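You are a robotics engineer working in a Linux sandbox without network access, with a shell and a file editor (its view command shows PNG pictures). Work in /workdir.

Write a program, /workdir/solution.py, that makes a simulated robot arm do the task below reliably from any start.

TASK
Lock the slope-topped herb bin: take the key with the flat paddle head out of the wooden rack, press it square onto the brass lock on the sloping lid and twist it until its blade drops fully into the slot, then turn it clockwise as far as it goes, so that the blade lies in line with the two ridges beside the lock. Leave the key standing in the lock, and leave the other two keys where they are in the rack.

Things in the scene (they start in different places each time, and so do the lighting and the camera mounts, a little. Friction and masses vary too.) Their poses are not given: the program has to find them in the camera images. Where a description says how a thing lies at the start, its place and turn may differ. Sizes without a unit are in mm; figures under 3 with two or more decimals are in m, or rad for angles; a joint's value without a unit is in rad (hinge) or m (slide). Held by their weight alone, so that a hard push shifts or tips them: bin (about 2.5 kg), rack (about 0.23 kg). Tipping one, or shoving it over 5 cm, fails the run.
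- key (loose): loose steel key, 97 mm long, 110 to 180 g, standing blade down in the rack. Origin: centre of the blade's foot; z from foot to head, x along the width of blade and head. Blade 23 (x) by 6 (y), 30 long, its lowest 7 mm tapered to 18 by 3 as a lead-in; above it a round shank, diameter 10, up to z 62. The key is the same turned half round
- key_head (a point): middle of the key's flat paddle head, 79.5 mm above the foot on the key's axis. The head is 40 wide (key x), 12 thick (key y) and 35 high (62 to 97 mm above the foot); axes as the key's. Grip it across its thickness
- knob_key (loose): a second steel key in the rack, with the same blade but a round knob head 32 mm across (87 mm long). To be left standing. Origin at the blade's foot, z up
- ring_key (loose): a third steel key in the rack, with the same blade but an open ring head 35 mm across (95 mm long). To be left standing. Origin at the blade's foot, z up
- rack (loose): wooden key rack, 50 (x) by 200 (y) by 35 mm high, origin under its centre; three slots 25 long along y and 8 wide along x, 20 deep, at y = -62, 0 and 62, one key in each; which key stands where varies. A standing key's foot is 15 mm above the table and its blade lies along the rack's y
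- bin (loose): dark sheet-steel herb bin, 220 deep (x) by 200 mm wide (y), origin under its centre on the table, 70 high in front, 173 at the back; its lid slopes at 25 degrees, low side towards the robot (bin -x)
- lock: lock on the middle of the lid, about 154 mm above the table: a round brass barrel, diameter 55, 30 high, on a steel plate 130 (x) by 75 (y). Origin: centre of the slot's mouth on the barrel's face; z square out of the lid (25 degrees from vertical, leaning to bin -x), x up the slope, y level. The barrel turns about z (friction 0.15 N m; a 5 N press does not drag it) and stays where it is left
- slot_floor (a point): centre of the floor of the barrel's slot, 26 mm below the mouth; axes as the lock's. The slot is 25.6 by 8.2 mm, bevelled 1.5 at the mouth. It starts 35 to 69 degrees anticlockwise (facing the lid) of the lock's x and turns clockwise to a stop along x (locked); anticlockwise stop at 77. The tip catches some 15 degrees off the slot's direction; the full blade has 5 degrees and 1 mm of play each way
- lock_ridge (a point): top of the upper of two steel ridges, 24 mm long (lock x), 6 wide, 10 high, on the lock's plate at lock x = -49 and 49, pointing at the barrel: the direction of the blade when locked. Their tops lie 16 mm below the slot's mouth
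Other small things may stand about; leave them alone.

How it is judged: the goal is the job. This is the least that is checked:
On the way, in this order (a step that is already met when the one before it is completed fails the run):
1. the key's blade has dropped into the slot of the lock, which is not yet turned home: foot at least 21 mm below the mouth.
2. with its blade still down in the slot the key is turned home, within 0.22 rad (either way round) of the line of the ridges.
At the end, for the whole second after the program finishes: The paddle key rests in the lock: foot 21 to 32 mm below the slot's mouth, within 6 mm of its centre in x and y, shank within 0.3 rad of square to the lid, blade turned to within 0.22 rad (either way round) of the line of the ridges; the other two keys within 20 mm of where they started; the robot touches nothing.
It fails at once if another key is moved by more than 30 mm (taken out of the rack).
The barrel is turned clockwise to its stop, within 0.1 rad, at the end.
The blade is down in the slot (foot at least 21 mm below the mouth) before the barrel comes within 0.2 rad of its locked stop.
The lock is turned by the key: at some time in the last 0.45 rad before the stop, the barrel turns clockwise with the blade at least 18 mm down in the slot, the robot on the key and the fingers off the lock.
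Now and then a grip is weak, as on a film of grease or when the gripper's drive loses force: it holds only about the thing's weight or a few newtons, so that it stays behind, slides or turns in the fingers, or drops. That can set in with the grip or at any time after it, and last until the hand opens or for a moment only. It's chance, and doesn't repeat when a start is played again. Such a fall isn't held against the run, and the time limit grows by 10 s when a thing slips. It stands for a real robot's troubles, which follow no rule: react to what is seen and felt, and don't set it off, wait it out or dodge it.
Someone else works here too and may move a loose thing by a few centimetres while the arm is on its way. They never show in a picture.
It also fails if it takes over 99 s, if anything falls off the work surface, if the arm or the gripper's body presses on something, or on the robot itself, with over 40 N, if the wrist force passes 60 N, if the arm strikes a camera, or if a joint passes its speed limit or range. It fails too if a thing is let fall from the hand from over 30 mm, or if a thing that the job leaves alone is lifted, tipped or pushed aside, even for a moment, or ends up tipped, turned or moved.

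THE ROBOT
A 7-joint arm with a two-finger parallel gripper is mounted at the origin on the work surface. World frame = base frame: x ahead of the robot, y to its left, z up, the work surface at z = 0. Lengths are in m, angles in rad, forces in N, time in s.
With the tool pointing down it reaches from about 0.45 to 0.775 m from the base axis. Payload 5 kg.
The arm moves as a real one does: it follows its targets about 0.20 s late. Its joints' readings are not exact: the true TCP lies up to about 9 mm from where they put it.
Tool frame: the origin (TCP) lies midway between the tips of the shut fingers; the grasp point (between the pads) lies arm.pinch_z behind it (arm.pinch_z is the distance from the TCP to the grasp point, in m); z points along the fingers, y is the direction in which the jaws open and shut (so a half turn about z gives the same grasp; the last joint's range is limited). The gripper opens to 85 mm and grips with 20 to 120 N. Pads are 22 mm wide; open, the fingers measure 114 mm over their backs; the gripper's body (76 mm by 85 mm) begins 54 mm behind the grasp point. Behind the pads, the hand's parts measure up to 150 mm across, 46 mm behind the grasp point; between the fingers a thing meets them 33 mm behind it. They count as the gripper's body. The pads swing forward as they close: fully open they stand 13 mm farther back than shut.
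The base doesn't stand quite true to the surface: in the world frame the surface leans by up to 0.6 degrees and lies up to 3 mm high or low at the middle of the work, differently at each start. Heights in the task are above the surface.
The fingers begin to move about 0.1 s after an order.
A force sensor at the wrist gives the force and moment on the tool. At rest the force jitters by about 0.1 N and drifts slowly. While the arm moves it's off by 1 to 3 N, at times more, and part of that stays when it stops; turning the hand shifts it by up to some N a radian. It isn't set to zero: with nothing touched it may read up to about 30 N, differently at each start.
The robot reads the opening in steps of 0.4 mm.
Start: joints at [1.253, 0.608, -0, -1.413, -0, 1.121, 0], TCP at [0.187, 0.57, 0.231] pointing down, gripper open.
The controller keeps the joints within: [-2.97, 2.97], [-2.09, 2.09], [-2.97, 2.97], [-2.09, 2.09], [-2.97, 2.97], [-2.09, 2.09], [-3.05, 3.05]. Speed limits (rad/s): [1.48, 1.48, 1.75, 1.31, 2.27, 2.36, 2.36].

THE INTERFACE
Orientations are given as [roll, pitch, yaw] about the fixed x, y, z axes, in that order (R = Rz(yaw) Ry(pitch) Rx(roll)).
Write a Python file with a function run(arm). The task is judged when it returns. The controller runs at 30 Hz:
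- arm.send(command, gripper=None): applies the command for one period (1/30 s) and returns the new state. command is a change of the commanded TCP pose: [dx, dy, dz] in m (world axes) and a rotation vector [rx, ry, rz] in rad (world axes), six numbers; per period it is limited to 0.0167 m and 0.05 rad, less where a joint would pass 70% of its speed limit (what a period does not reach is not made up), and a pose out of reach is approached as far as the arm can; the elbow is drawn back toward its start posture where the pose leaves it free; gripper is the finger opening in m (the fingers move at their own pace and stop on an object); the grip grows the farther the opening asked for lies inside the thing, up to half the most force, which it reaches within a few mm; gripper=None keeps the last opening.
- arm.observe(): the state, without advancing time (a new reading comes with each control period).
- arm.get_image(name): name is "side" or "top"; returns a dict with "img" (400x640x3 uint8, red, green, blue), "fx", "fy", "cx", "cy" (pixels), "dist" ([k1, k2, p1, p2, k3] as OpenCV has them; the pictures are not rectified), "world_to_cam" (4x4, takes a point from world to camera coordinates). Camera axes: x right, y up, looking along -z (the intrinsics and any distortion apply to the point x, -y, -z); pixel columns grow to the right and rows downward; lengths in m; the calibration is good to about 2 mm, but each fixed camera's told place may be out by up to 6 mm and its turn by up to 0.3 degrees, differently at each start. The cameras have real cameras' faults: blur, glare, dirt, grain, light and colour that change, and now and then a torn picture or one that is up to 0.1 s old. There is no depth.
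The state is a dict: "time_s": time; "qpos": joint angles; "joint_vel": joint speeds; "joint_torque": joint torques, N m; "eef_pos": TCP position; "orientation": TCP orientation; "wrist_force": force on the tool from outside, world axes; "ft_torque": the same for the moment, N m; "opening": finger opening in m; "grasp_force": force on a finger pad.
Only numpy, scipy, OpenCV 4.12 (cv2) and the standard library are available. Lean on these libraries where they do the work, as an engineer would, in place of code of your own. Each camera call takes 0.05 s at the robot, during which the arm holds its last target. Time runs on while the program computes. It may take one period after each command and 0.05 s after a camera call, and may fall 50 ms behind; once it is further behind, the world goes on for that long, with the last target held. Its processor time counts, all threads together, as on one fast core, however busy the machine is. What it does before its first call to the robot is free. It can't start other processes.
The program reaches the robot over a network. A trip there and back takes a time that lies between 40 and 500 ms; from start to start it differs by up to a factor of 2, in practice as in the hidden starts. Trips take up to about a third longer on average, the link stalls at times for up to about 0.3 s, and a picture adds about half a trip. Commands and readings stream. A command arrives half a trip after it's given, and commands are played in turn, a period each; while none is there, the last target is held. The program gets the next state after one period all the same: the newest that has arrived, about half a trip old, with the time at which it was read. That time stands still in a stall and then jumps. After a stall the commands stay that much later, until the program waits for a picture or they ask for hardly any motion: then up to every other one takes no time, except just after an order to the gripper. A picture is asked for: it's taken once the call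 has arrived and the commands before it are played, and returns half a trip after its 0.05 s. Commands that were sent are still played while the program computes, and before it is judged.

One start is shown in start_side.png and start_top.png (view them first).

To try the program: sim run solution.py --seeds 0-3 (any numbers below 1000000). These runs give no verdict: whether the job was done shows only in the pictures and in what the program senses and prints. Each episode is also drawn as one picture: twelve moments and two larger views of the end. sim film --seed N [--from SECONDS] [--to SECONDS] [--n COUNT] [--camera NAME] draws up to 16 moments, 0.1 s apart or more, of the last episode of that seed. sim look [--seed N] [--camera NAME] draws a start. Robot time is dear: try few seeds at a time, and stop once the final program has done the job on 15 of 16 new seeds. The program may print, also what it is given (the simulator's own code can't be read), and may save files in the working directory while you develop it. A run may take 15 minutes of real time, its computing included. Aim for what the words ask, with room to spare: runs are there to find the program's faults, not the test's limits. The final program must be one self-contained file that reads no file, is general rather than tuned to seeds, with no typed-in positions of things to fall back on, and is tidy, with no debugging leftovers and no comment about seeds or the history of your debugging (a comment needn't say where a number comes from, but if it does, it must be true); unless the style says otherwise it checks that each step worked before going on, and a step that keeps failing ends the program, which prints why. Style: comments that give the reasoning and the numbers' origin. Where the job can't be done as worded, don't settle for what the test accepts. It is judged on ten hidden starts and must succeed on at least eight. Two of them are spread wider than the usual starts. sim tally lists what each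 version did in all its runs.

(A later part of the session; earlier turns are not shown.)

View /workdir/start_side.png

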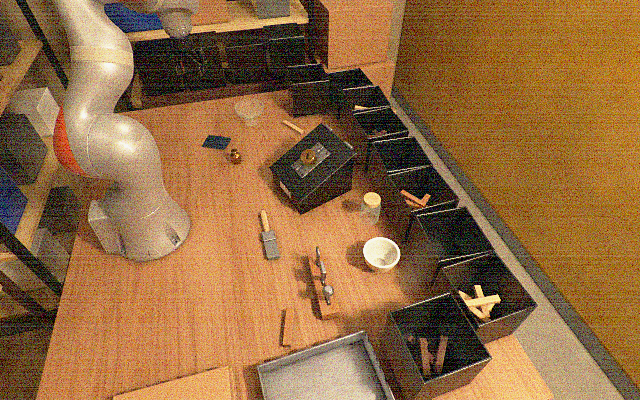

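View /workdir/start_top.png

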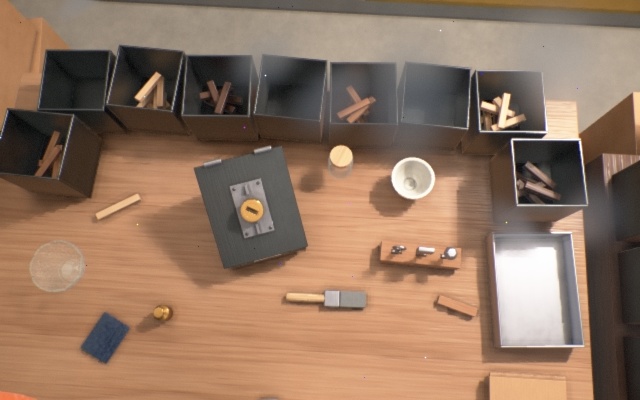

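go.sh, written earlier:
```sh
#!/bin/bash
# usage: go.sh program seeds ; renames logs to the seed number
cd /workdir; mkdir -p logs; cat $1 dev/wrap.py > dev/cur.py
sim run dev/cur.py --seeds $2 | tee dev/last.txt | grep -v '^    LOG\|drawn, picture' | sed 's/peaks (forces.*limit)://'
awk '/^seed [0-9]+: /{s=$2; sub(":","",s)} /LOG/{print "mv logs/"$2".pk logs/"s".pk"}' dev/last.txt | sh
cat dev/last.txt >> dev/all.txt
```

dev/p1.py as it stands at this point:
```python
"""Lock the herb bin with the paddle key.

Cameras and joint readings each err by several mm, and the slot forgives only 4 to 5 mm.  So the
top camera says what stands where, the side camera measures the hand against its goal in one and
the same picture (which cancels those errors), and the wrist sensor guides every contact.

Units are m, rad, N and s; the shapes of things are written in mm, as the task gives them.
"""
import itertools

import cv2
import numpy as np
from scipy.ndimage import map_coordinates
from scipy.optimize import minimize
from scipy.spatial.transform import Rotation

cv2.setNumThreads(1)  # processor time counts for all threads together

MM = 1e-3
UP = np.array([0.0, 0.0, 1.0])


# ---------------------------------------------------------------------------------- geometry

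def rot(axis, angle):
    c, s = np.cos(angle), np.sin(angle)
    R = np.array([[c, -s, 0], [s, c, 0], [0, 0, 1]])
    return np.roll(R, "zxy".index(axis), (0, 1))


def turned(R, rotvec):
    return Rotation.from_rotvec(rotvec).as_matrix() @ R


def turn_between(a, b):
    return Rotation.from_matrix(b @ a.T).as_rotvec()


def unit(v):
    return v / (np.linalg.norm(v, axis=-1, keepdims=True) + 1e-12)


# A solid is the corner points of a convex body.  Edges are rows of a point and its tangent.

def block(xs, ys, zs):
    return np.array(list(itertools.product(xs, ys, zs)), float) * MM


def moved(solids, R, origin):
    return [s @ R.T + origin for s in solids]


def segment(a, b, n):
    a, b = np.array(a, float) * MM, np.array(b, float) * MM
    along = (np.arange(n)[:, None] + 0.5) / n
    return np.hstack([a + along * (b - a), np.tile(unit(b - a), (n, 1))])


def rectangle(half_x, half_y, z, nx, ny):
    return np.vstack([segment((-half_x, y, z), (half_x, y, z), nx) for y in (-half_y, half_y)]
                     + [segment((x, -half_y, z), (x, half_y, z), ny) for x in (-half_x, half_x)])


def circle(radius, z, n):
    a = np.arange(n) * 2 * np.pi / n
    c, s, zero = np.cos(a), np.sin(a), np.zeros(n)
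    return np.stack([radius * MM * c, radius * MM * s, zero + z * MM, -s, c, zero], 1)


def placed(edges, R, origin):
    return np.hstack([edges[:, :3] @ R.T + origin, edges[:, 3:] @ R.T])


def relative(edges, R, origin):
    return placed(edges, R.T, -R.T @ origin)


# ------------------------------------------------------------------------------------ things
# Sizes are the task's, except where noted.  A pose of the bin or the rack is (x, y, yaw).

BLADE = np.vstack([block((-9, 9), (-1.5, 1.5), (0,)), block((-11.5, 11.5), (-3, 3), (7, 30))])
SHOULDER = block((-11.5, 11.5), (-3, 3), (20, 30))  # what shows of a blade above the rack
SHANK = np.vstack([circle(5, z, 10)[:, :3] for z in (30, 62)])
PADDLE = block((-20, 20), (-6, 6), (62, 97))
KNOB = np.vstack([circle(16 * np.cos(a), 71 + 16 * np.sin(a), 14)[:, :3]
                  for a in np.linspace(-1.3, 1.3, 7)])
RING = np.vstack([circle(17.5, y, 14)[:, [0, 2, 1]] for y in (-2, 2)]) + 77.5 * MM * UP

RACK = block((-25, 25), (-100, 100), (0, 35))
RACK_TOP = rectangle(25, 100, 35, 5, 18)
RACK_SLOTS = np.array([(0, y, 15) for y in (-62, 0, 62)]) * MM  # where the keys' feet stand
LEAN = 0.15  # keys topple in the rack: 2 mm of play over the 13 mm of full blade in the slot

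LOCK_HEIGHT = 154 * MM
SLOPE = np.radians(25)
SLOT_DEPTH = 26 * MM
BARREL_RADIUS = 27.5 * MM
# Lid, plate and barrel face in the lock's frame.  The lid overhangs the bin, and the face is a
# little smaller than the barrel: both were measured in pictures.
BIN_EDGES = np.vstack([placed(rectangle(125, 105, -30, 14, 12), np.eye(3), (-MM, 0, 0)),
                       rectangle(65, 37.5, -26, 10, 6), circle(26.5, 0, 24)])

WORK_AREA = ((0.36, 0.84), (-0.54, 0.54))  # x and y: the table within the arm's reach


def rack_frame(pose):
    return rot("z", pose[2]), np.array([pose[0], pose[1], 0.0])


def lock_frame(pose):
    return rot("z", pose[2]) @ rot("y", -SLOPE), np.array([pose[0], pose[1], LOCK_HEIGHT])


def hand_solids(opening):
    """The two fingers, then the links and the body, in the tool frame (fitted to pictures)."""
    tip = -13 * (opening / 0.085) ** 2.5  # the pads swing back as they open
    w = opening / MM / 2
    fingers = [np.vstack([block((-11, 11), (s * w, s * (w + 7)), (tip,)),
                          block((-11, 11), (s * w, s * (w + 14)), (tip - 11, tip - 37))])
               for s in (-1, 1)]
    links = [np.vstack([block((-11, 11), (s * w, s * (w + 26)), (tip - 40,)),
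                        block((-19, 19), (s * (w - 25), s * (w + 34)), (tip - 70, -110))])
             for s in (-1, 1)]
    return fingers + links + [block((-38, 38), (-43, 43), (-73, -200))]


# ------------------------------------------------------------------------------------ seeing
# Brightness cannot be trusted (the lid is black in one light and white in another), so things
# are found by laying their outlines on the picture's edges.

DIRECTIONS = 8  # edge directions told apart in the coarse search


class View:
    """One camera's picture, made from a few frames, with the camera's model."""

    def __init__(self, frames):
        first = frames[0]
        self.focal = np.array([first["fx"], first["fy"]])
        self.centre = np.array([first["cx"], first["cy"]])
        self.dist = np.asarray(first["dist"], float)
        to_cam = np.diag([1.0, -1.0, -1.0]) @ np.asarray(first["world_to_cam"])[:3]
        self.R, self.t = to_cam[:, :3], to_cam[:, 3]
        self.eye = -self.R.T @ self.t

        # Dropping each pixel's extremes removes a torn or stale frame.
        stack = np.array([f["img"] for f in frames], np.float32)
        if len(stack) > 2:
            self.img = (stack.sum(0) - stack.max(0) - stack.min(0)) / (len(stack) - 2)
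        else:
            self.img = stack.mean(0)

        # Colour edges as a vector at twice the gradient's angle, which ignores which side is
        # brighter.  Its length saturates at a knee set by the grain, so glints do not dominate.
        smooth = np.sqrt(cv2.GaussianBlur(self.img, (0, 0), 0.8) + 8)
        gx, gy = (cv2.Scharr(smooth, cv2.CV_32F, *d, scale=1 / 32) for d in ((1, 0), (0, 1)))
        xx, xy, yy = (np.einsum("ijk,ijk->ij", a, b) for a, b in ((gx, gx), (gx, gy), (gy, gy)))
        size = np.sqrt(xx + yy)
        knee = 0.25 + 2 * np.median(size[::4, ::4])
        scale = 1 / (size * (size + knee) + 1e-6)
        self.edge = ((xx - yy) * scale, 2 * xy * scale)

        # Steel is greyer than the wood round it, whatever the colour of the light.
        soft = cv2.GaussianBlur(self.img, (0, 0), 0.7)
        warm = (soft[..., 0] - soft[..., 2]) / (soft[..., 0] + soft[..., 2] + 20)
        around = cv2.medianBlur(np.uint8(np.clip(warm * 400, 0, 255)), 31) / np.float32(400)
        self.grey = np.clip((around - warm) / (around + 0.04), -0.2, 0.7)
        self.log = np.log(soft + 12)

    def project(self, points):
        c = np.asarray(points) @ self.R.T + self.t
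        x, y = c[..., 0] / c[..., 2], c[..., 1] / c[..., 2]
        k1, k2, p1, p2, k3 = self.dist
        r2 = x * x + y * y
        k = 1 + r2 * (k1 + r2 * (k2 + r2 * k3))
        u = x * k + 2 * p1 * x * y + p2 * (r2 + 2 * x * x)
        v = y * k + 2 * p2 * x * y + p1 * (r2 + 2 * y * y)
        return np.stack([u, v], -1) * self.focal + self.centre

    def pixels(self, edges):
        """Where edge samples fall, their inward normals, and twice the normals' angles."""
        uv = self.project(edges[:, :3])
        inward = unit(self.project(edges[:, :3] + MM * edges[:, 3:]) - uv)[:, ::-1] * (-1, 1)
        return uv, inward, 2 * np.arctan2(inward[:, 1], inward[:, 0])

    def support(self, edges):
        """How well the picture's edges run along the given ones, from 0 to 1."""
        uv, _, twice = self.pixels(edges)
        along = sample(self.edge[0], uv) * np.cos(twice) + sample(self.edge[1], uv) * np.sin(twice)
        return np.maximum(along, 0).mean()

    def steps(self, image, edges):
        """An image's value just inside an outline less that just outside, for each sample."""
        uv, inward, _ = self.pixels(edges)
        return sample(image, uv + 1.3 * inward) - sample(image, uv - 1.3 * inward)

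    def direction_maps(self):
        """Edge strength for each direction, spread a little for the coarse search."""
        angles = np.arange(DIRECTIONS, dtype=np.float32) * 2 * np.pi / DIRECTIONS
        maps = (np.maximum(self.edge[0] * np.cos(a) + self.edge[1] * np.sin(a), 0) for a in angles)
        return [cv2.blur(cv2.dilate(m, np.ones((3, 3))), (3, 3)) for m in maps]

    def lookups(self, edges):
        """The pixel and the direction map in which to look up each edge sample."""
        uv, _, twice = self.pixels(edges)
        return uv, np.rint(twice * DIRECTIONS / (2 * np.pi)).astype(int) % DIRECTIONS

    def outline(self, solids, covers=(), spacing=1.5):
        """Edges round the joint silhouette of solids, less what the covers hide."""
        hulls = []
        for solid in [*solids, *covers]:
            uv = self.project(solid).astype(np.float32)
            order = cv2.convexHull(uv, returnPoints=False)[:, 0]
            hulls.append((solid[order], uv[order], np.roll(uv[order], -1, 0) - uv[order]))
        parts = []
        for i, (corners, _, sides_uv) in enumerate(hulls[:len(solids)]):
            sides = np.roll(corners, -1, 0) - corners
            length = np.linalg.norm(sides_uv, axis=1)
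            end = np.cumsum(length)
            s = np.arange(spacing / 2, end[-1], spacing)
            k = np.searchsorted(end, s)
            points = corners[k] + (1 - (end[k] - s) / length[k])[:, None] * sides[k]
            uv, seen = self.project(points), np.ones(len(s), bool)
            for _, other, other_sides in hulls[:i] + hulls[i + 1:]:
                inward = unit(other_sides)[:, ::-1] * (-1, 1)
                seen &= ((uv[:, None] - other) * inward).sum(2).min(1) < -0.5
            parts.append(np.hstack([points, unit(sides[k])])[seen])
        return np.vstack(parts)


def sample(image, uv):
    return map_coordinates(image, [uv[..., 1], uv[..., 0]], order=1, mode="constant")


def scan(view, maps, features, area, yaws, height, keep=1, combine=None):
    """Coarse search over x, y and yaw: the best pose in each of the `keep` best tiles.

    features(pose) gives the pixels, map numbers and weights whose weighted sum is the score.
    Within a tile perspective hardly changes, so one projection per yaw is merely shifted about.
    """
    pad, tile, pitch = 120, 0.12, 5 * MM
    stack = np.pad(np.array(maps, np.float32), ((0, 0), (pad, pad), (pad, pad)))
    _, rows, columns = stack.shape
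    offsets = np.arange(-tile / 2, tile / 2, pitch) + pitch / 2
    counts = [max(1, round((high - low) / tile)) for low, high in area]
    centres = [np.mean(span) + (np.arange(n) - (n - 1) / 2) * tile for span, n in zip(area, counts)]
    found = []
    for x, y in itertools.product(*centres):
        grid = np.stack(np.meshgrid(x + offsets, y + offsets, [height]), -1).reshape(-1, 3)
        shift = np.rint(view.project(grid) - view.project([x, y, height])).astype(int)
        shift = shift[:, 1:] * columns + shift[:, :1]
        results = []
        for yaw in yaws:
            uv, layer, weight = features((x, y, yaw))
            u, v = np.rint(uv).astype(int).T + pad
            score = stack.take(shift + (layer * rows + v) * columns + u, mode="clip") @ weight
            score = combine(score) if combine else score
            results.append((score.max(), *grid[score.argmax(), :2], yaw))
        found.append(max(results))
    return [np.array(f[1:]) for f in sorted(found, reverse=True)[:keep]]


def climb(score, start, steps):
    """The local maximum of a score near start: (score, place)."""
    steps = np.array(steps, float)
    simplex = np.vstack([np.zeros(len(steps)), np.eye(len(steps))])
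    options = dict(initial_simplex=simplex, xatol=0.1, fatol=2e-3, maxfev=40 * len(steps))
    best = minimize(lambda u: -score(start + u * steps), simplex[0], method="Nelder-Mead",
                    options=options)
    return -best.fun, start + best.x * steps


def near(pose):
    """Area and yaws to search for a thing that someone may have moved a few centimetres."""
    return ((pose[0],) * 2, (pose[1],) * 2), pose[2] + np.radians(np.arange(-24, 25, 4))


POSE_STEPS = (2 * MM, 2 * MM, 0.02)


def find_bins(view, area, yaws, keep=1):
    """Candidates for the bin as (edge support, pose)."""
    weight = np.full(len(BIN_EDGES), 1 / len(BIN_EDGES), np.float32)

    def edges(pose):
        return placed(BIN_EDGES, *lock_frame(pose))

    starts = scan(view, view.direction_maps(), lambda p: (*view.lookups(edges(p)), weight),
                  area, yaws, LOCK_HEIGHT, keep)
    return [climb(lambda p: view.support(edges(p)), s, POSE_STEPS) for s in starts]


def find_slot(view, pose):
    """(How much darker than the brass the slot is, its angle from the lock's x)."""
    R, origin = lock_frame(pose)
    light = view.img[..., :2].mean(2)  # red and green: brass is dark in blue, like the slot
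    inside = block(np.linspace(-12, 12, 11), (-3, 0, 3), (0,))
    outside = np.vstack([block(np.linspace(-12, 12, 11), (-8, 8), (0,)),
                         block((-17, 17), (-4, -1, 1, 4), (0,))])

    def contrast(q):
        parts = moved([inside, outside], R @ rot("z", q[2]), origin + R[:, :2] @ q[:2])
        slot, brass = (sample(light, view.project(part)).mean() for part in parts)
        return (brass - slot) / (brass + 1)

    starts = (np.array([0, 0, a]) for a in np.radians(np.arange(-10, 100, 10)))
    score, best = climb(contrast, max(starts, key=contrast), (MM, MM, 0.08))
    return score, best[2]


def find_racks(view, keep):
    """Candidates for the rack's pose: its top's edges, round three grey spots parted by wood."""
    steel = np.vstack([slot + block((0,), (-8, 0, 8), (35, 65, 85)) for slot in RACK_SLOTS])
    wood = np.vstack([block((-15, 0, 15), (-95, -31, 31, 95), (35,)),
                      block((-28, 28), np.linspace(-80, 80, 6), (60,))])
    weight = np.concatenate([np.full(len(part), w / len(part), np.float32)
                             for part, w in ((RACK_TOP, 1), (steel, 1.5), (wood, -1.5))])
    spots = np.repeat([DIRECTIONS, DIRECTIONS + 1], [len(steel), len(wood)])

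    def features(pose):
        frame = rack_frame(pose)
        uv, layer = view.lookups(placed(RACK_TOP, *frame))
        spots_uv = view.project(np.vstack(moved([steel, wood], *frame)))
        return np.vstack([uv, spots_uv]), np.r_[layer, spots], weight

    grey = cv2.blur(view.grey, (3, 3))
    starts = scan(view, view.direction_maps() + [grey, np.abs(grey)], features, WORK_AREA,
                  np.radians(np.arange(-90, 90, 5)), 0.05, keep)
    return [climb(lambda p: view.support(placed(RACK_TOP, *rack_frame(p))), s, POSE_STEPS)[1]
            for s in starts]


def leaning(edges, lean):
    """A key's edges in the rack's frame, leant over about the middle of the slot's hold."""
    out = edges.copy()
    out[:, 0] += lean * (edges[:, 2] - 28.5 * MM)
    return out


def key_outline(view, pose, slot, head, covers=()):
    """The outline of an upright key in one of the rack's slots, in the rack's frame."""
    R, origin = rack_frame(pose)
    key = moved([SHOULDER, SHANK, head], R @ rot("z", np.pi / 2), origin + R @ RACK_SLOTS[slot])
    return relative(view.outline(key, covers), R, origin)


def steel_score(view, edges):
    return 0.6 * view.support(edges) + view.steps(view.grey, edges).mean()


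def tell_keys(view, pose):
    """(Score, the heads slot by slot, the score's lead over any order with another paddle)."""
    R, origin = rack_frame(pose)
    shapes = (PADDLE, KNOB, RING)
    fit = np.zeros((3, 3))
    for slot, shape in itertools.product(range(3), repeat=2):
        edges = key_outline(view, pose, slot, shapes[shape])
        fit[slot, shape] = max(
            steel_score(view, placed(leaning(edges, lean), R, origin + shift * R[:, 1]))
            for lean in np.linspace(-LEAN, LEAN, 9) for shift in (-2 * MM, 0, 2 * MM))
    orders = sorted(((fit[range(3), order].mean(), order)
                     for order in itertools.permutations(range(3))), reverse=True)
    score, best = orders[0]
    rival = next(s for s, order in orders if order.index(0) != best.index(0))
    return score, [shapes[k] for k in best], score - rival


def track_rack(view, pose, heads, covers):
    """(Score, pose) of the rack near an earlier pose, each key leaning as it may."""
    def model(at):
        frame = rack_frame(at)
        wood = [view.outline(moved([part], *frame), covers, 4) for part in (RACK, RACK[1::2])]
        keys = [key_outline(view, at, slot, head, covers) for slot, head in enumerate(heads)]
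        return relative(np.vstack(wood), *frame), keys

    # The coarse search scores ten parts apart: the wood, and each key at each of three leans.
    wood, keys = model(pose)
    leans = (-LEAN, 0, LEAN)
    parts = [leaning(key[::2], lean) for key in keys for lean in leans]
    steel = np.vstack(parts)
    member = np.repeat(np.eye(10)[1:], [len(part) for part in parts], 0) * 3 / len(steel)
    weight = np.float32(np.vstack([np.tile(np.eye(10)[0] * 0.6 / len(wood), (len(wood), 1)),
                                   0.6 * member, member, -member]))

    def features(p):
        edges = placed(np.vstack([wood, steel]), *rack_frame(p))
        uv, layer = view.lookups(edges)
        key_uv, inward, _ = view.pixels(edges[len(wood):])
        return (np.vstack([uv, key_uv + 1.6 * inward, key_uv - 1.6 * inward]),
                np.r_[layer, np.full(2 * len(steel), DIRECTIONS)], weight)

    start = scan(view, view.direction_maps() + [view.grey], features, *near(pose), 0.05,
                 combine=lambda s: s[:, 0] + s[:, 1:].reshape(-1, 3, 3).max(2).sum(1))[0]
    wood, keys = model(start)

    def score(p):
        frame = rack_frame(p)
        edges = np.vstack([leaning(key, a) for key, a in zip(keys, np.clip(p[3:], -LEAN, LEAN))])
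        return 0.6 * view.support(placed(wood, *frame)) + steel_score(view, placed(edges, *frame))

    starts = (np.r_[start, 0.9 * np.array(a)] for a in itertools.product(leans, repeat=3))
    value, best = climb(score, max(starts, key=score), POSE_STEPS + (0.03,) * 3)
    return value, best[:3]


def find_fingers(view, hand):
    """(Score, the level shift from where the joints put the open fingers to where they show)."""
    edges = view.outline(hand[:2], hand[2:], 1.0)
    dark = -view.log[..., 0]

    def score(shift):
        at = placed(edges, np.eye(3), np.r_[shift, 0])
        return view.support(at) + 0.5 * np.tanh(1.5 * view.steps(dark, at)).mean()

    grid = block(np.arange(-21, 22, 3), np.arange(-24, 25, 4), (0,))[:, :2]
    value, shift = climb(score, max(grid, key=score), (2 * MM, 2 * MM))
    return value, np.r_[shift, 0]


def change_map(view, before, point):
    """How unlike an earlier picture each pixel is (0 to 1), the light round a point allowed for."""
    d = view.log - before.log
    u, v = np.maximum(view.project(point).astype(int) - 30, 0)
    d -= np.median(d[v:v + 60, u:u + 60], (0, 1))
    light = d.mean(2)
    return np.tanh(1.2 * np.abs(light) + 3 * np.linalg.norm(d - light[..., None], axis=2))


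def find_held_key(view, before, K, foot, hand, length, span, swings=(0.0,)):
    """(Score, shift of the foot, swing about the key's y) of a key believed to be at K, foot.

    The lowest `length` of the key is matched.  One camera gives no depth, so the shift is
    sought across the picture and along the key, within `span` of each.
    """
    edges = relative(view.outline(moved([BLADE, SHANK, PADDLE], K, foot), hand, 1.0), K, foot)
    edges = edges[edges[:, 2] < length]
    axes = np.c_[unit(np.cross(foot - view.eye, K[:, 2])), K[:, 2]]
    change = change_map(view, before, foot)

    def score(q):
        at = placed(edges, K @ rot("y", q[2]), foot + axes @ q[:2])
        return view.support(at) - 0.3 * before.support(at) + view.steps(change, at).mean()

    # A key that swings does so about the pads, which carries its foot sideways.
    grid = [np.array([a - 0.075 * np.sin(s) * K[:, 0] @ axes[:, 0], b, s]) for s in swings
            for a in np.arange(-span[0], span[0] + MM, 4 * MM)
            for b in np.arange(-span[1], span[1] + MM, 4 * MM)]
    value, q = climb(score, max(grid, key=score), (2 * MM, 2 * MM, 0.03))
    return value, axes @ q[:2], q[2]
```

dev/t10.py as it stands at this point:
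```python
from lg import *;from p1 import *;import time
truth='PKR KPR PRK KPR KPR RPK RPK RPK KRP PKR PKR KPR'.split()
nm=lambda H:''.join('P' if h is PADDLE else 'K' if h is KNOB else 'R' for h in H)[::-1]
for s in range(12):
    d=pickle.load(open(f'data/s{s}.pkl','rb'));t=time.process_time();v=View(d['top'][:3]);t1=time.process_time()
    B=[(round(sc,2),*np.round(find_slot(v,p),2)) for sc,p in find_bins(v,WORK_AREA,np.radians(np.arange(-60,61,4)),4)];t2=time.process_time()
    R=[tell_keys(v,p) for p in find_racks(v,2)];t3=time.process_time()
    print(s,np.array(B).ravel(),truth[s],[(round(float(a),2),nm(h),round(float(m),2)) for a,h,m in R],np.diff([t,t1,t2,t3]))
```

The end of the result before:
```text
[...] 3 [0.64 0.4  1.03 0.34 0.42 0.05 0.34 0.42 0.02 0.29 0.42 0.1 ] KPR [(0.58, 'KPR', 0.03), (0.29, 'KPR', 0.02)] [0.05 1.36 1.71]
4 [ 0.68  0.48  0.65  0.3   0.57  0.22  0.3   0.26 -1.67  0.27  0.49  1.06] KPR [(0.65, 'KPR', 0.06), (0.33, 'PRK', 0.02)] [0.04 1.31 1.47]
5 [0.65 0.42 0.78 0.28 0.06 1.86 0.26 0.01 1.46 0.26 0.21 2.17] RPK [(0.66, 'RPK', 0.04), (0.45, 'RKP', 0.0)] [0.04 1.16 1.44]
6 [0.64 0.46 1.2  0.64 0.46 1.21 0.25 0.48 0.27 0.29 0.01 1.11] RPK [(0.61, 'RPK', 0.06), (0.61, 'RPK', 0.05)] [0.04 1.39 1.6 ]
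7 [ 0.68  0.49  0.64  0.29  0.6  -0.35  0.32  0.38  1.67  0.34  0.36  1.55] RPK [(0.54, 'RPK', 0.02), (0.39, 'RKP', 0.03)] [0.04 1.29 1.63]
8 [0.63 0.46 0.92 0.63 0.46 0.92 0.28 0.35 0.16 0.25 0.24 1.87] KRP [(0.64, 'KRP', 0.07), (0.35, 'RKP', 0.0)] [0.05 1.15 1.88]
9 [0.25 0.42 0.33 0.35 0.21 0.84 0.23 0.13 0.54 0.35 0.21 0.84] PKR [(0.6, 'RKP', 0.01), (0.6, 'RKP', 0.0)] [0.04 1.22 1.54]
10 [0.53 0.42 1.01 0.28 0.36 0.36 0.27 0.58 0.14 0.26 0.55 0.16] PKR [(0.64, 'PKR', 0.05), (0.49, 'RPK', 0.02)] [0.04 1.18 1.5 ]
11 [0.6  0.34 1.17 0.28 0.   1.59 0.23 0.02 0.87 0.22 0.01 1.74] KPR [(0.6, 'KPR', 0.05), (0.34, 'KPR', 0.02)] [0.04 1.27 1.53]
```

```bash
cd /workdir; python3 - <<'E'
s=open('dev/p1.py').read()
a=s.index('def tell_keys');b=s.index('def track_rack')
s=s[:a]+'''def tell_keys(view, pose):
    """(Score, the heads slot by slot, the paddle's lead over the other two keys).

    The paddle has long straight edges and is grey to its corners, the knob is a grey disc, and
    the ring is neither.  Each is tried at the places to which its lean can take it.
    """
    R, origin = rack_frame(pose)
    shifts = block(range(-10, 11, 2), (-3, 0, 3), (0,)) @ R.T
    paddle_top, paddle_ends = rectangle(6, 20, 96, 2, 10), block((-3, 3), (-17, -14, 14, 17), (75, 93))
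    rim = circle(15.5, 0, 20)

    def best_fit(edges, spots):
        grey = np.sort(sample(view.grey, view.project(spots + shifts[:, None])), axis=1)
        least_grey = grey[:, :len(spots) // 2].mean(1)
        return max(view.support(placed(edges, np.eye(3), d)) + g for d, g in zip(shifts, least_grey))

    paddle, knob = [], []
    for foot in RACK_SLOTS @ R.T + origin:
        paddle.append(best_fit(placed(paddle_top, R, foot), paddle_ends @ R.T + foot))
        centre = foot + 71 * MM * UP
        facing = Rotation.align_vectors([unit(view.eye - centre)], [UP])[0].as_matrix()
        knob.append(best_fit(placed(rim, facing, centre), 0.75 * rim[:, :3] @ facing.T + centre))
    i, j = max(itertools.permutations(range(3), 2), key=lambda at: paddle[at[0]] + knob[at[1]])
    heads = [PADDLE if k == i else KNOB if k == j else RING for k in range(3)]
    return (paddle[i] + knob[j]) / 2, heads, paddle[i] - max(np.delete(paddle, i))


'''+s[b:]
s=s.replace('''def steel_score(view, edges):
    return 0.6 * view.support(edges) + view.steps(view.grey, edges).mean()


''','').replace('''        return 0.6 * view.support(placed(wood, *frame)) + steel_score(view, placed(edges, *frame))
''','''        edges = placed(edges, *frame)
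        return (0.6 * view.support(placed(wood, *frame)) + 0.6 * view.support(edges)
                + view.steps(view.grey, edges).mean())
''')
open('dev/p1.py','w').write(s)
s=open('dev/t10.py').read()
s=s.replace("B=[(round(sc,2),*np.round(find_slot(v,p),2)) for","sd=View(d['side'][:3]);B=[(sc,find_bins(sd,near(p)[0],[p[2]])[0][0]) for")
open('dev/t10.py','w').write(s)
E
OMP_NUM_THREADS=1 python3 dev/t10.py
cat > dev/p2.py <<'E'

# ------------------------------------------------------------------------------------ moving

PERIOD = 1 / 30
LAG = 0.4  # from a command to the reading that shows it: the arm's 0.2 s and a network trip
FLIP = np.diag([1.0, -1.0, -1.0])  # the tool's z points the opposite way to a held key's
GRIP_HEIGHT = 64.5 * MM  # fingertips above the key's foot: the pads then cover the whole head

# Measured on this arm.
SENSOR_TO_TCP = 0.212
WRIST_TO_TCP = 0.30
SHOULDER_JOINT = np.array([0.0, 0.0, 0.36])
LEAST_STRETCH = 0.418  # shoulder to wrist, with the elbow just short of its limit
AXIAL_STIFFNESS = 45 / MM  # N/m of a held key against the lock, along the key
SIDE_STIFFNESS = 4.5 / MM  # and across it


class Failed(Exception):
    """The job cannot go on."""


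def deadband(x, width):
    """x (a number or a vector) shortened by width."""
    size = np.linalg.norm(x)
    return x * max(size - width, 0) / (size + 1e-12)


def capped(x, most):
    return x - deadband(x, most)


class Hand:
    """The arm, steered by the pose (p, K) of the foot of the key that is or will be in the hand."""

    def __init__(self, arm):
        self.arm = arm
        self.state = arm.observe()
        self.zero = np.zeros(6)
        self.grip = (FLIP, GRIP_HEIGHT * UP)  # the key's axes and foot in the tool frame
        self.K, self.p = self.pose

    @property
    def time(self):
        return self.state["time_s"]

    @property
    def tool(self):
        """The tool's axes and TCP as read."""
        R = Rotation.from_euler("xyz", self.state["orientation"]).as_matrix()
        return R, np.array(self.state["eef_pos"])

    @property
    def pose(self):
        """The key's axes and foot as read."""
        R, tcp = self.tool
        return R @ self.grip[0], tcp + R @ self.grip[1]

    @property
    def force(self):
        return self.state["wrist_force"] - self.zero[:3]

    @property
    def moment(self):
        return self.state["ft_torque"] - self.zero[3:]

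    def solids(self):
        return moved(hand_solids(self.state["opening"]), *self.tool)

    def tool_for(self, K, p):
        R = K @ self.grip[0].T
        return R, p - R @ self.grip[1]

    def set_grip(self, axes, foot):
        R, tcp = self.tool_for(self.K, self.p)
        self.grip = (axes, foot)
        self.K, self.p = R @ axes, tcp + R @ foot

    def stretch(self, K, p):
        R, tcp = self.tool_for(K, p)
        return np.linalg.norm(tcp - WRIST_TO_TCP * R[:, 2] - SHOULDER_JOINT)

    def step(self, p=None, K=None, opening=None):
        p = self.p if p is None else p
        K = self.K if K is None else K
        shift = self.tool_for(K, p)[1] - self.tool_for(self.K, self.p)[1]
        self.state = self.arm.send(np.r_[shift, turn_between(self.K, K)], opening)
        self.K, self.p = K, p

    def wait(self, seconds, opening=None):
        for _ in range(round(seconds / PERIOD)):
            self.step(opening=opening)

    def settle(self, within=0.4 * MM):
        """Wait for the arm to catch up with its target; False if it does not."""
        for _ in range(45):
            self.step()
            K, p = self.pose
            if np.linalg.norm(self.p - p) + 0.1 * np.linalg.norm(turn_between(K, self.K)) < within:
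                return True
        return False

    def move(self, p, K=None, speed=0.4):
        """A smooth move in cylinder coordinates, so that it swings round the base.

        The peak rates (1.5 times the mean) stay under those at which the controller cuts
        commands short, so that the sum of the commands remains the arm's target.
        """
        def polar(point, axes):
            bearing = np.arctan2(point[1], point[0])
            return np.array([np.hypot(*point[:2]), bearing, point[2]]), rot("z", -bearing) @ axes

        K = self.K if K is None else K
        (c0, K0), (c1, K1) = polar(self.p, self.K), polar(p, K)
        length = np.linalg.norm((c1 - c0) * (1, max(c0[0], c1[0]), 1))
        turn = turn_between(K0, K1)
        angle = max(np.linalg.norm(turn), np.linalg.norm(turn_between(self.K, K)))
        seconds = max(1.5 * length / speed, 1.5 * angle / 1.1, np.sqrt(5 * length), 0.15)
        for u in np.linspace(0, 1, int(seconds / PERIOD) + 2)[1:]:
            u = u * u * (3 - 2 * u)
            r, bearing, z = c0 + u * (c1 - c0)
            swing = rot("z", bearing)
            self.step(swing @ (r, 0, z), swing @ turned(K0, u * turn))

    def arrive(self, p, K=None, speed=0.4):
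        K = self.K if K is None else K
        self.move(p, K, speed)
        if not self.settle():
            self.K, self.p = self.pose  # some commands were cut short: make up for them
            self.move(p, K, speed)
            if not self.settle(3 * MM):
                raise Failed(f"the arm cannot bring the key to {p.round(3)}")

    def tare(self, samples=5):
        readings = []
        for _ in range(samples):
            self.step()
            readings.append(np.r_[self.state["wrist_force"], self.state["ft_torque"]])
        self.zero = np.mean(readings, 0)

    def look(self, camera, frames=3):
        view = View([self.arm.get_image(camera) for _ in range(frames)])
        self.step()
        return view

    def creep(self, direction, speed):
        """One period's advance, or none if the readings trail too far, as in a stall of the link."""
        trailing = (self.p - self.pose[1]) @ direction
        return direction * speed * PERIOD * (trailing < 1.15 * LAG * speed)

    def give(self, axis):
        """One period's yielding to the force across an axis.

        0.8 mm/s per N is about the most that the sideways stiffness and the lag keep stable.
        """
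        across = self.force - (self.force @ axis) * axis
        return capped(0.8 * MM * deadband(across, 0.4), 6 * MM) * PERIOD

    def feel(self, direction, reach, speed=5 * MM):
        """Creep until the key touches, and back off; where it touched, or None.

        A push across the tool is read from the moment, which shows it 5 times more finely.
        """
        start = self.p
        R, tcp = self.tool
        lever = np.cross(self.p - tcp + SENSOR_TO_TCP * R[:, 2], direction)
        for _ in range(int(2 * reach / speed / PERIOD) + 30):
            if np.linalg.norm(lever) > 0.1:
                push, least, stiffness = -self.moment @ lever / (lever @ lever), 0.45, SIDE_STIFFNESS
            else:
                push, least, stiffness = -self.force @ direction, 2.0, AXIAL_STIFFNESS
            if push > least:
                touch = self.pose[1] - direction * push / stiffness
                self.step(self.p + direction * ((touch - self.p) @ direction - 2 * MM))
                return touch
            if (self.p - start) @ direction > reach:
                break
            self.step(self.p + self.creep(direction, speed))
        return None


# ----------------------------------------------------------------------------------- the job

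OPEN = 60 * MM  # clears a head that leans by 10 mm even if the hand is 10 mm off
CARRY_HEIGHT = 0.22  # of the key's foot: over the bin's back (0.18) with room for a slip


class Job:
    def __init__(self, arm):
        self.hand = Hand(arm)

    def say(self, text):
        print(f"{self.hand.time:5.1f} s  {text}")

    def survey(self):
        """Find the bin, its slot, the rack and the paddle key while the arm hides none of them."""
        for _ in range(3):
            top, side = self.hand.look("top"), self.hand.look("side")
            bins = []
            for score, pose in find_bins(top, WORK_AREA, np.radians(np.arange(-60, 61, 4)), 3):
                side_score, side_pose = find_bins(side, near(pose)[0], [pose[2]])[0]
                bins.append((score + side_score, pose, side_pose))
            bin_score, bin_top, self.bin_side = max(bins, key=lambda b: b[0])
            slot_score, self.slot_angle = find_slot(top, bin_top)
            racks = [(*tell_keys(top, pose), pose) for pose in find_racks(top, 2)]
            rack_score, self.heads, lead, self.rack = max(racks, key=lambda r: r[0])
            self.say(f"DBG bin {bin_top.round(3)} {bin_score:.2f} slot {slot_score:.2f} {np.degrees(self.slot_angle):.0f} rack {self.rack.round(3)} {rack_score:.2f} {lead:.2f}")
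            if bin_score > 0.7 and rack_score > 0.55 and lead > 0.1:
                break
        else:
            raise Failed("the bin and the paddle key cannot both be made out")
        if slot_score < 0.05:  # lost in glare: the middle of its range, and the twist does the rest
            self.slot_angle = np.radians(52)
        self.bin = bin_top + 0.35 * (self.bin_side - bin_top)  # the top camera is the better placed
        self.empty_scene = side
        self.paddle_slot = [head is PADDLE for head in self.heads].index(True)
        self.finger_shift = np.zeros(3)

    def rack_seat(self):
        """The paddle key's upright pose in the rack, in the arm's own terms."""
        R, origin = rack_frame(self.rack)
        foot = origin + R @ RACK_SLOTS[self.paddle_slot] - self.finger_shift
        bearing = np.arctan2(foot[1], foot[0])
        # Of the two half turns, take the one that keeps the last joint nearer its middle.
        return rot("z", bearing + (self.rack[2] - bearing) % np.pi - np.pi / 2), foot

    def aim_at_rack(self):
        """Hover over the key until the side camera agrees that the fingers stand round it."""
        hand = self.hand
        height = 0.10
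        for _ in range(5):
            K, foot = self.rack_seat()
            hand.arrive(foot + height * UP, K)
            view = hand.look("side", 2)
            rack_score, rack = track_rack(view, self.rack, self.heads, hand.solids())
            finger_score, shift = find_fingers(view, hand.solids())
            self.say(f"DBG rack {rack_score:.2f} {((rack-self.rack)*1e3).round()} fingers {finger_score:.2f} {(shift*1e3).round()}")
            if rack_score < 0.55:
                height = 0.16
                continue
            self.rack = rack
            if finger_score > 0.75:
                self.finger_shift = shift
            off = np.linalg.norm(self.rack_seat()[1] - foot)
            if height < 0.1 and off < 8 * MM:
                return
            height = 0.055 if off < 25 * MM else 0.10
        raise Failed("the rack cannot be lined up under the hand")

    def close_centred(self):
        """Close on the head while yielding to it, so that rack or lock is not dragged aside."""
        hand = self.hand
        hand.tare()
        x, y = hand.K[:, 0], hand.K[:, 1]
        width, firm, start = 44 * MM, 0, hand.p
        for _ in range(240):
            push = hand.moment @ x / (SENSOR_TO_TCP - 0.01)
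            # A key that still has play is followed briskly; a held one is a stiff contact.
            held = hand.state["grasp_force"] > 30 or hand.state["opening"] < 12 * MM
            speed = capped((0.8 if held else 6) * MM * deadband(push, 0.15), 7 * MM)
            if abs(push) < 0.6:
                width -= 1.2 * (width - 7 * MM) * PERIOD  # ever slower as the gap shrinks
            if width < 10 * MM:
                width, firm = 0.0, firm + 1
            hand.step(hand.p + y * speed * PERIOD, opening=width)
            if firm > LAG / PERIOD + 4:
                break
        self.say(f"DBG gripped {hand.state['opening']*1e3:.1f} {hand.state['grasp_force']:.0f} shift {(hand.p-start)@y*1e3:.1f}")

    def holding(self):
        """The 12 mm head reads 11 mm between squeezed pads; shank or blade would read under 10."""
        return 10 * MM < self.hand.state["opening"] < 13.5 * MM

    def take_from_rack(self):
        hand = self.hand
        for _ in range(3):
            hand.step(opening=OPEN)
            self.aim_at_rack()
            K, foot = self.rack_seat()
            hand.move(foot + 0.05 * UP, K)
            hand.arrive(foot, speed=0.08)
            self.close_centred()
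            if self.holding() and hand.state["grasp_force"] > 30:
                hand.move(hand.p + 0.025 * UP, speed=0.05)
                hand.move(np.r_[hand.p[:2], CARRY_HEIGHT])
                self.say(f"DBG lifted {hand.state['opening']*1e3:.1f} {hand.state['grasp_force']:.0f}")
                if self.holding():
                    return
            else:
                hand.wait(0.6, opening=OPEN)
                hand.move(hand.p + 0.06 * UP, speed=0.12)
        raise Failed("the key will not stay in the hand")

    def lock_axes(self, angle):
        return lock_frame(self.bin)[0] @ rot("z", angle)

    def hover(self, mouth, height, angle):
        K = self.lock_axes(angle)
        p = mouth + height * K[:, 2]
        while self.hand.stretch(K, p) < LEAST_STRETCH:
            p = p + MM * unit(p * (1, 1, 0))
        self.hand.arrive(p, K)

    def aim_at_lock(self):
        hand = self.hand
        for _ in range(3):
            self.hover(lock_frame(self.bin)[1], 0.08, 0)
            hand.tare()
            self.zero_home = hand.zero
            high = hand.look("side")
            score, pose = find_bins(high, *near(self.bin_side))[0]
            shift = pose - self.bin_side
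            self.say(f"DBG bin {score:.2f} {(shift*1e3).round()}")
            if score < 0.3:
                continue
            self.bin, self.bin_side = self.bin + shift, pose
            break
        else:
            raise Failed("the bin cannot be seen")
        K, foot = hand.pose
        seen = lock_frame(self.bin_side)[1]
        score, shift, swing = find_held_key(high, self.empty_scene, K, foot + self.finger_shift, moved(hand.solids(), np.eye(3), self.finger_shift), 63 * MM, (20 * MM, 32 * MM), (-0.2, 0, 0.2))
        self.say(f"DBG key {score:.2f} {(shift@K*1e3).round(1)} swing {swing:.2f} open {hand.state['opening']*1e3:.1f} {hand.state['grasp_force']:.0f}")
        shift = shift + self.finger_shift
        ray = unit(foot - high.eye)
        level = shift - ray * shift[2] / ray[2]
        self.hover(seen - level, 0.028, self.slot_angle)
        hand.tare()
        low = hand.look("side")
        K, foot = hand.pose
        score, more, swing = find_held_key(low, high, K, foot + level, moved(hand.solids(), np.eye(3), level), 50 * MM, (4 * MM, 4 * MM))
        more = more - ray * more[2] / ray[2]
        self.say(f"DBG key {score:.2f} {(more@K*1e3).round(1)} swing {swing:.2f} bin {(find_bins(low, *near(self.bin_side))[0][1]-self.bin_side).round(3)} total {((seen-level-more-lock_frame(self.bin)[1])@K*1e3).round(1)}")
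        return seen - level - more

    def press(self, mouth):
        """Press the key in, twisting when it is held up; how deep below `mouth` it came to rest."""
        hand = self.hand
        K, axis = hand.K, hand.K[:, 2]
        held_at, stuck, twist = None, 0, 0.0
        for _ in range(600):
            push = hand.force @ axis
            depth = (mouth - hand.pose[1]) @ axis
            p = hand.p + hand.give(axis)
            twist += capped(deadband(hand.moment @ axis, 0.04), 0.1) * PERIOD
            if held_at is not None and depth > held_at + MM:
                held_at = None
            if held_at is None and push > 2.5:
                held_at, stuck = depth - push / AXIAL_STIFFNESS, 0
                self.say(f"DBG contact {held_at*1e3:.1f} {(hand.force@K).round(1)}")
                p = p + axis * ((mouth - p) @ axis - held_at + MM)
                if held_at > 19 * MM:
                    hand.step(p)
                    return held_at
            elif held_at is None:
                if depth > SLOT_DEPTH + 12 * MM:
                    return depth
                p = p + hand.creep(-axis, 5 * MM)
            else:
                stuck += 1
                if stuck == 7:
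                    p = p - axis * 1.1 * MM
                if stuck > 14:
                    p = p + axis * PERIOD * (0.06 * MM * (push - 5) if push > 1.5 else -1.5 * MM)
                    twist = np.radians(8) * np.sin(2 * np.pi * (stuck - 14) / 50)
                if stuck > 64:
                    hand.step(p, K)
                    return depth
            hand.step(p, turned(K, axis * twist))
        raise Failed("the key neither goes in nor comes to rest")

    def feel_for_slot(self, face):
        """Find the slot's mouth by touching the round barrel with the blade's flat, then its edge."""
        hand = self.hand
        K, axis = hand.K, hand.K[:, 2]
        mouth = face
        for outward, half_blade in ((K[:, 1], 3 * MM), (K[:, 0], 11.5 * MM)):
            touching = BARREL_RADIUS + half_blade
            for margin in (11 * MM, 23 * MM):
                hand.move(hand.p + axis * (4 * MM - (hand.p - face) @ axis))
                hand.arrive(mouth + outward * (touching + margin) + 2 * MM * axis)
                hand.tare(4)
                # 10 mm down: past the blade's taper, and 6 mm short of the ridges.
                if hand.feel(-axis, 12 * MM, 6 * MM) is None:
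                    break
            else:
                raise Failed("the key cannot get down beside the barrel")
            hand.settle()
            hand.tare(4)
            touch = hand.feel(-outward, margin + 20 * MM)
            if touch is None:
                raise Failed("the barrel is not where it was seen")
            self.say(f"DBG probe {((touch - mouth) @ outward - touching)*1e3:.1f}")
            mouth = mouth + outward * ((touch - mouth) @ outward - touching)
        hand.move(hand.p + axis * (4 * MM - (hand.p - face) @ axis))
        return mouth

    def insert(self):
        hand = self.hand
        mouth = self.aim_at_lock()
        axis = hand.K[:, 2]
        hand.arrive(mouth + 10 * MM * axis, speed=0.06)
        hand.tare()
        depth = self.press(mouth)
        self.say(f"DBG pressed {depth*1e3:.1f} {((hand.pose[1]-mouth)@hand.K*1e3).round(1)}")
        if depth < 15 * MM:
            mouth = self.feel_for_slot(mouth - depth * axis)
            hand.arrive(mouth + 3 * MM * axis, speed=0.1)
            hand.tare()
            depth = self.press(mouth)
            if depth < 22 * MM:
                raise Failed("the blade does not go down into the slot")

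    def turn(self):
        hand = self.hand
        lock, axis = self.lock_axes(0), hand.K[:, 2]

        def angle_of(K):
            return np.arctan2(K[:, 0] @ lock[:, 1], K[:, 0] @ lock[:, 0])

        zero_slot = hand.zero
        hand.wait(0.2)
        hand.move(hand.p - 0.5 * MM * axis)
        off_axis, over = 0.0, 0
        for i in range(450):
            angle, target = angle_of(hand.pose[0]), angle_of(hand.K)
            hand.zero = self.zero_home + (zero_slot - self.zero_home) * angle / self.slot_angle
            torque, push = hand.moment @ axis, hand.force @ axis
            across = hand.force - push * axis
            over = over + 1 if torque > 0.36 else 0
            if over >= 2 and angle < 0.1:
                self.say(f"DBG stop {np.degrees(angle):.1f} off {off_axis*1e3:.1f}")
                hand.step(K=turned(hand.K, axis * (angle + 0.01 - target)))
                hand.move(hand.p, turned(hand.K, axis * 0.07))
                return
            if angle < -0.35 or torque > 0.8:
                raise Failed(f"no stop {angle} {torque}")
            rate = np.clip(1.5 * (target + 0.1), 0.09, min(0.4, 0.1 + 0.015 * i))
            if angle - target > 1.3 * LAG * rate + 0.03:
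                rate = 0.0
            rate *= np.clip((6 - np.linalg.norm(across)) / 3, 0, 1)
            y = hand.K[:, 1]
            off_axis = capped(off_axis + 4 * MM * deadband(across @ y, 0.4) * rate * PERIOD, 15 * MM)
            velocity = y * off_axis * rate + axis * capped(0.06 * MM * deadband(push, 2), 2 * MM)
            hand.step(hand.p + hand.give(axis) + velocity * PERIOD, turned(hand.K, -axis * rate * PERIOD))
        raise Failed("turn")

    def run(self):
        hand = self.hand
        self.survey()
        K, foot = self.rack_seat()
        hand.step(opening=OPEN)
        hand.move(np.r_[foot[:2], 0.2], K, speed=0.48)
        self.take_from_rack()
        self.insert()
        self.turn()
        hand.wait(0.3)
        hand.wait(0.6, opening=OPEN)
        hand.move(hand.p + hand.K[:, 2] * 0.07, speed=0.15)
        hand.look("side")


def run(arm):
    try:
        Job(arm).run()
    except Failed as reason:
        print("Stopped:", reason)
E
cat dev/p1.py dev/p2.py > dev/b.py; time dev/go.sh dev/b.py 3-10
```

```text
0 [0.59 0.48 0.59 0.48 0.28 0.2  0.25 0.28] PKR [(1.04, 'PKR', 0.65), (0.67, 'KPR', 0.03)] [0.69 1.88 1.73]
1 [0.66 0.67 0.66 0.67 0.33 0.67 0.25 0.22] KPR [(1.12, 'KPR', 0.82), (1.12, 'KPR', 0.83)] [0.05 1.42 1.5 ]
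2 [0.63 0.69 0.31 0.25 0.26 0.27 0.27 0.23] PRK [(0.93, 'PRK', 0.62), (0.89, 'RKP', 0.1)] [0.04 1.25 1.5 ]
3 [0.64 0.62 0.34 0.25 0.34 0.25 0.29 0.28] KPR [(1.0, 'KPR', 0.75), (0.42, 'RKP', 0.34)] [0.04 1.48 1.47]
4 [0.68 0.58 0.3  0.2  0.3  0.58 0.27 0.22] KPR [(0.97, 'KPR', 0.69), (0.47, 'PKR', 0.3)] [0.04 1.37 1.39]
5 [0.65 0.47 0.28 0.47 0.26 0.47 0.26 0.25] RPK [(1.11, 'RPK', 0.71), (0.92, 'RKP', 0.71)] [0.04 1.58 1.41]
6 [0.64 0.57 0.64 0.57 0.25 0.21 0.29 0.57] RPK [(0.93, 'RPK', 0.74), (0.93, 'RPK', 0.74)] [0.04 1.45 1.38]
7 [0.68 0.68 0.29 0.23 0.32 0.26 0.34 0.68] RPK [(0.96, 'RPK', 0.77), (0.8, 'PKR', 0.56)] [0.05 1.5  1.34]
8 [0.63 0.69 0.63 0.69 0.28 0.25 0.25 0.24] KRP [(1.03, 'KRP', 0.62), (0.59, 'RKP', 0.12)] [0.04 1.37 1.38]
9 [0.25 0.24 0.35 0.67 0.23 0.21 0.35 0.67] PKR [(0.94, 'PKR', 0.71), (0.95, 'PKR', 0.71)] [0.08 1.44 1.47]
10 [0.53 0.62 0.28 0.22 0.27 0.16 0.26 0.22] PKR [(1.01, 'PKR', 0.65), (0.98, 'RPK', 0.62)] [0.05 1.47 1.46]
11 [0.6  0.66 0.28 0.66 0.23 0.66 0.22 0.27] KPR [(1.04, 'KPR', 0.66), (0.76, 'RKP', 0.43)] [0.04 1.37 1.26]
seed 3: ran (63.32 s, 1.7 s of it while the program computed)
   {'wrist_N': 27.18, 'joint_speed': 0.37}; upsets: ['bin was moved 25 mm at 5.1 s']
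  printed:
      1.8 s  DBG bin [ 0.621  0.111 -0.238] 1.26 slot 0.40 60 rack [ 0.403 -0.241 -0.009] 1.00 0.75
      8.6 s  DBG rack 0.87 [-1. -0. 23.] fingers 1.16 [-2. -2.  0.]
     10.3 s  DBG rack 0.85 [  1.  -0. -11.] fingers 1.12 [-2. -2.  0.]
     16.1 s  DBG gripped 11.0 61 shift 0.1
     17.8 s  DBG lifted 11.0 60
     21.4 s  DBG bin 0.61 [-12.  22.  -0.]
     21.4 s  DBG key 0.98 [ -4.1  -1.1 -11.4] swing -0.02 open 11.0 60
     24.4 s  DBG key 0.76 [-5.6 -8.7 -2.2] swing -0.05 bin [ 0.    -0.     0.001] total [20.8 15.7  1.4]
     27.0 s  DBG contact -4.8 [-0.5  0.1  6.2]
     29.2 s  DBG pressed -4.5 [-0.2  0.2  4.5]
     36.4 s  DBG probe -4.1
     44.4 s  DBG probe -6.7
     52.1 s  DBG contact 26.0 [-0.   0.3  5.3]
     59.2 s  DBG stop -8.3 off -1.6
seed 4: ran (64.18 s, 1.52 s of it while the program computed)
   {'wrist_N': 32.52, 'joint_speed': 0.35}
  printed:
      1.7 s  DBG bin [ 0.55   0.104 -0.036] 1.25 slot 0.48 38 rack [ 0.442 -0.158  0.456] 0.97 0.69
      8.3 s  DBG rack 0.65 [-2. -4.  4.] fingers 0.55 [-11.   2.   0.]
     10.1 s  DBG rack 0.69 [  1.   0. -20.] fingers 0.89 [-10.  -3.   0.]
     11.6 s  DBG rack 0.71 [-1. -1.  6.] fingers 0.80 [-9. -4.  0.]
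     16.1 s  DBG gripped 11.3 58 shift -0.3
     17.8 s  DBG lifted 11.3 58
     21.2 s  DBG bin 0.50 [ -0.   7. -17.]
     21.2 s  DBG key 0.63 [-0.5 -0.1 -2.3] swing -0.02 open 11.3 58
     23.9 s  DBG key 0.73 [-3.6 -7.  -0.7] swing 0.04 bin [-0.    -0.007  0.019] total [10.4  4.6 -2.5]
     27.3 s  DBG contact -0.7 [-0.   0.2  4.6]
     29.5 s  DBG pressed -0.3 [-0.2 -0.1  0.3]
     37.5 s  DBG probe -5.2
     45.1 s  DBG probe -3.4
     52.9 s  DBG contact 26.2 [-0.2 -0.2  6.6]
     60.0 s  DBG stop -6.4 off -1.2
seed 5: ran (39.79 s, 1.38 s of it while the program computed)
   {'wrist_N': 22.38, 'joint_speed': 0.43}
  printed:
      1.3 s  DBG bin [0.573 0.146 0.221] 1.13 slot 0.42 45 rack [ 0.609 -0.329 -0.263] 1.11 0.70
      8.3 s  DBG rack 1.01 [-1.  2. 24.] fingers 1.11 [-4.  0.  0.]
      9.8 s  DBG rack 1.03 [  0.   0. -10.] fingers 1.08 [-4.  0.  0.]
     14.6 s  DBG gripped 11.0 60 shift 0.9
     16.3 s  DBG lifted 11.0 60
     20.6 s  DBG bin 0.48 [-0. -1. 15.]
     20.6 s  DBG key 1.12 [-4.4  0.3 -4.8] swing 0.02 open 11.0 60
     23.2 s  DBG key 1.18 [ 3.2 -3.8 -2.3] swing -0.13 bin [-0.    -0.     0.001] total [12.   5.4 -2.1]
     30.5 s  DBG contact 20.1 [-0.1  0.3  9.1]
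     30.6 s  DBG pressed 20.1 [  0.2  -1.6 -20.4]
     35.7 s  DBG stop -8.5 off -3.9
seed 6: ran (61.56 s, 1.26 s of it while the program computed)
   {'wrist_N': 26.11, 'joint_speed': 0.52}
  printed:
      1.9 s  DBG bin [ 0.588  0.106 -0.09 ] 1.22 slot 0.46 69 rack [ 0.574 -0.182  0.651] 0.94 0.74
      7.8 s  DBG rack 0.85 [5. 8. 9.] fingers 0.65 [-2.  4.  0.]
      9.6 s  DBG rack 0.83 [ 0.  0. -4.] fingers 0.71 [-2.  3.  0.]
     14.2 s  DBG gripped 11.3 58 shift 0.1
     15.9 s  DBG lifted 11.3 58
     19.2 s  DBG bin 0.55 [ 1.  2. 14.]
     19.2 s  DBG key 0.74 [4.2 0.9 0.7] swing 0.01 open 11.3 58
     22.9 s  DBG key 1.08 [-9.3 -4.2 -0.3] swing 0.08 bin [-0.    -0.001 -0.009] total [8.8 4.1 0.3]
     26.4 s  DBG contact -0.6 [-0.1  0.4  2.8]
     26.7 s  DBG contact 0.4 [-0.  -0.4  4.4]
     28.9 s  DBG pressed 1.2 [-1.4 -0.3 -1.2]
     35.8 s  DBG probe -1.1
     43.8 s  DBG probe -5.9
     51.3 s  DBG contact 24.1 [-0.4 -0.2  3.1]
     57.2 s  DBG stop -8.3 off 0.1
seed 7: ran (67.78 s, 1.93 s of it while the program computed)
   {'wrist_N': 37.53, 'joint_speed': 0.32}
  printed:
      1.7 s  DBG bin [0.54  0.133 0.132] 1.36 slot 0.49 36 rack [ 0.399 -0.256 -0.215] 0.96 0.77
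      9.3 s  DBG rack 0.98 [ -0.   5. -23.] fingers 1.09 [-5.  3.  0.]
     11.1 s  DBG rack 1.01 [ 0.  0. -3.] fingers 1.05 [-5.  3.  0.]
     17.3 s  DBG gripped 11.3 59 shift -2.2
     19.1 s  DBG lifted 11.3 58
     23.5 s  DBG bin 0.65 [ 0. -0.  3.]
     23.5 s  DBG key 1.14 [-3.3 -0.1 -7.7] swing 0.01 open 11.3 58
     26.2 s  DBG key 0.99 [ 1.5 -5.4 -2.1] swing -0.06 bin [ 0.    -0.     0.003] total [ 9.6 10.8 -0.6]
     28.6 s  DBG contact -5.4 [0.1 0.5 4.1]
     30.8 s  DBG pressed -4.8 [-0.1  0.   4.9]
     40.5 s  DBG probe -4.9
     48.9 s  DBG probe -1.3
     56.8 s  DBG contact 25.9 [-1.3  0.3 12.7]
     63.6 s  DBG stop -9.1 off -1.1
seed 8: ran (66.14 s, 1.6 s of it while the program computed)
   {'wrist_N': 25.2, 'joint_speed': 0.41}
  printed:
      1.9 s  DBG bin [0.562 0.073 0.217] 1.32 slot 0.46 52 rack [ 0.43  -0.321 -0.068] 1.03 0.62
      8.7 s  DBG rack 1.14 [ 1. -1.  8.] fingers 0.72 [-7. -6.  0.]
     10.4 s  DBG rack 1.13 [  1.   3. -26.] fingers 0.68 [-7. -7.  0.]
     15.5 s  DBG gripped 11.3 59 shift 1.7
     17.2 s  DBG lifted 11.3 58
     21.6 s  DBG bin 0.69 [ 0. -0. -0.]
     21.6 s  DBG key 0.91 [-14.6   0.2 -12.4] swing 0.01 open 11.3 58
     24.7 s  DBG key 0.98 [-8.5 -8.  -0.5] swing 0.12 bin [ 0.    -0.     0.002] total [28.8  6.8 -5.7]
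     27.8 s  DBG contact -3.3 [0.  0.4 3.8]
     28.0 s  DBG contact -2.6 [-0.4  1.1 14.9]
     30.2 s  DBG pressed -2.6 [ 0.  -0.   2.6]
     38.8 s  DBG probe -0.5
     47.8 s  DBG probe -6.0
     55.4 s  DBG contact 25.2 [-0.1  0.4  6.4]
     62.0 s  DBG stop -8.7 off -3.8
seed 9: ran (42.81 s, 1.8 s of it while the program computed)
   {'wrist_N': 30.86, 'joint_speed': 0.4}
  printed:
      1.5 s  DBG bin [ 0.589  0.182 -0.265] 1.02 slot 0.21 49 rack [ 0.497 -0.185 -0.12 ] 0.93 0.73
      8.4 s  DBG rack 0.93 [-12.   4.  27.] fingers 0.57 [-6.  0.  0.]
     10.1 s  DBG rack 0.91 [  1.  -0. -19.] fingers 1.02 [-7.  1.  0.]
     11.5 s  DBG rack 0.92 [ 0. -0.  1.] fingers 0.99 [-7.  0.  0.]
     16.8 s  DBG gripped 11.3 59 shift 0.4
     18.5 s  DBG lifted 11.3 59
     22.1 s  DBG bin 0.66 [-0. -0.  1.]
     22.1 s  DBG key 0.93 [ 0.1  0.1 -3. ] swing -0.04 open 11.3 59
     24.9 s  DBG key 1.00 [-4.1 -3.   0.2] swing 0.04 bin [-0.  0.  0.] total [3.  7.2 1.6]
     33.8 s  DBG contact 26.7 [-0.7  0.1 10.1]
     33.8 s  DBG pressed 26.7 [  0.1   0.8 -27. ]
     38.6 s  DBG stop -7.3 off -1.5
seed 10: ran (41.64 s, 1.51 s of it while the program computed)
   {'wrist_N': 32.12, 'joint_speed': 0.5}
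  printed:
      1.6 s  DBG bin [ 0.547  0.161 -0.191] 1.15 slot 0.42 58 rack [ 0.613 -0.241  0.504] 1.01 0.64
      7.9 s  DBG rack 1.04 [-5.  6. -1.] fingers 1.12 [-8.  6.  0.]
      9.5 s  DBG rack 1.04 [-0. -0.  2.] fingers 1.13 [-8.  6.  0.]
     14.9 s  DBG gripped 11.3 59 shift 1.7
     16.6 s  DBG lifted 11.3 58
     19.7 s  DBG bin 0.64 [0. 2. 2.]
     19.7 s  DBG key 0.96 [ 0.2  0.1 -1.4] swing -0.00 open 11.3 58
     22.8 s  DBG key 0.95 [-5.5 -4.5 -0.4] swing 0.05 bin [0.    0.    0.003] total [ 8.   2.2 -1.1]
     27.0 s  DBG contact 3.1 [-1.4 -2.6  2.5]
     27.2 s  DBG contact 4.1 [-2.3 -2.1  3.1]
     32.6 s  DBG contact 23.4 [-0.9 -0.2  8.8]
     32.7 s  DBG pressed 23.4 [ -1.2  -2.7 -23.6]
     37.6 s  DBG stop -7.6 off -2.9
8 run

real	6m13.124s
user	0m0.120s
sys	0m0.140s
```

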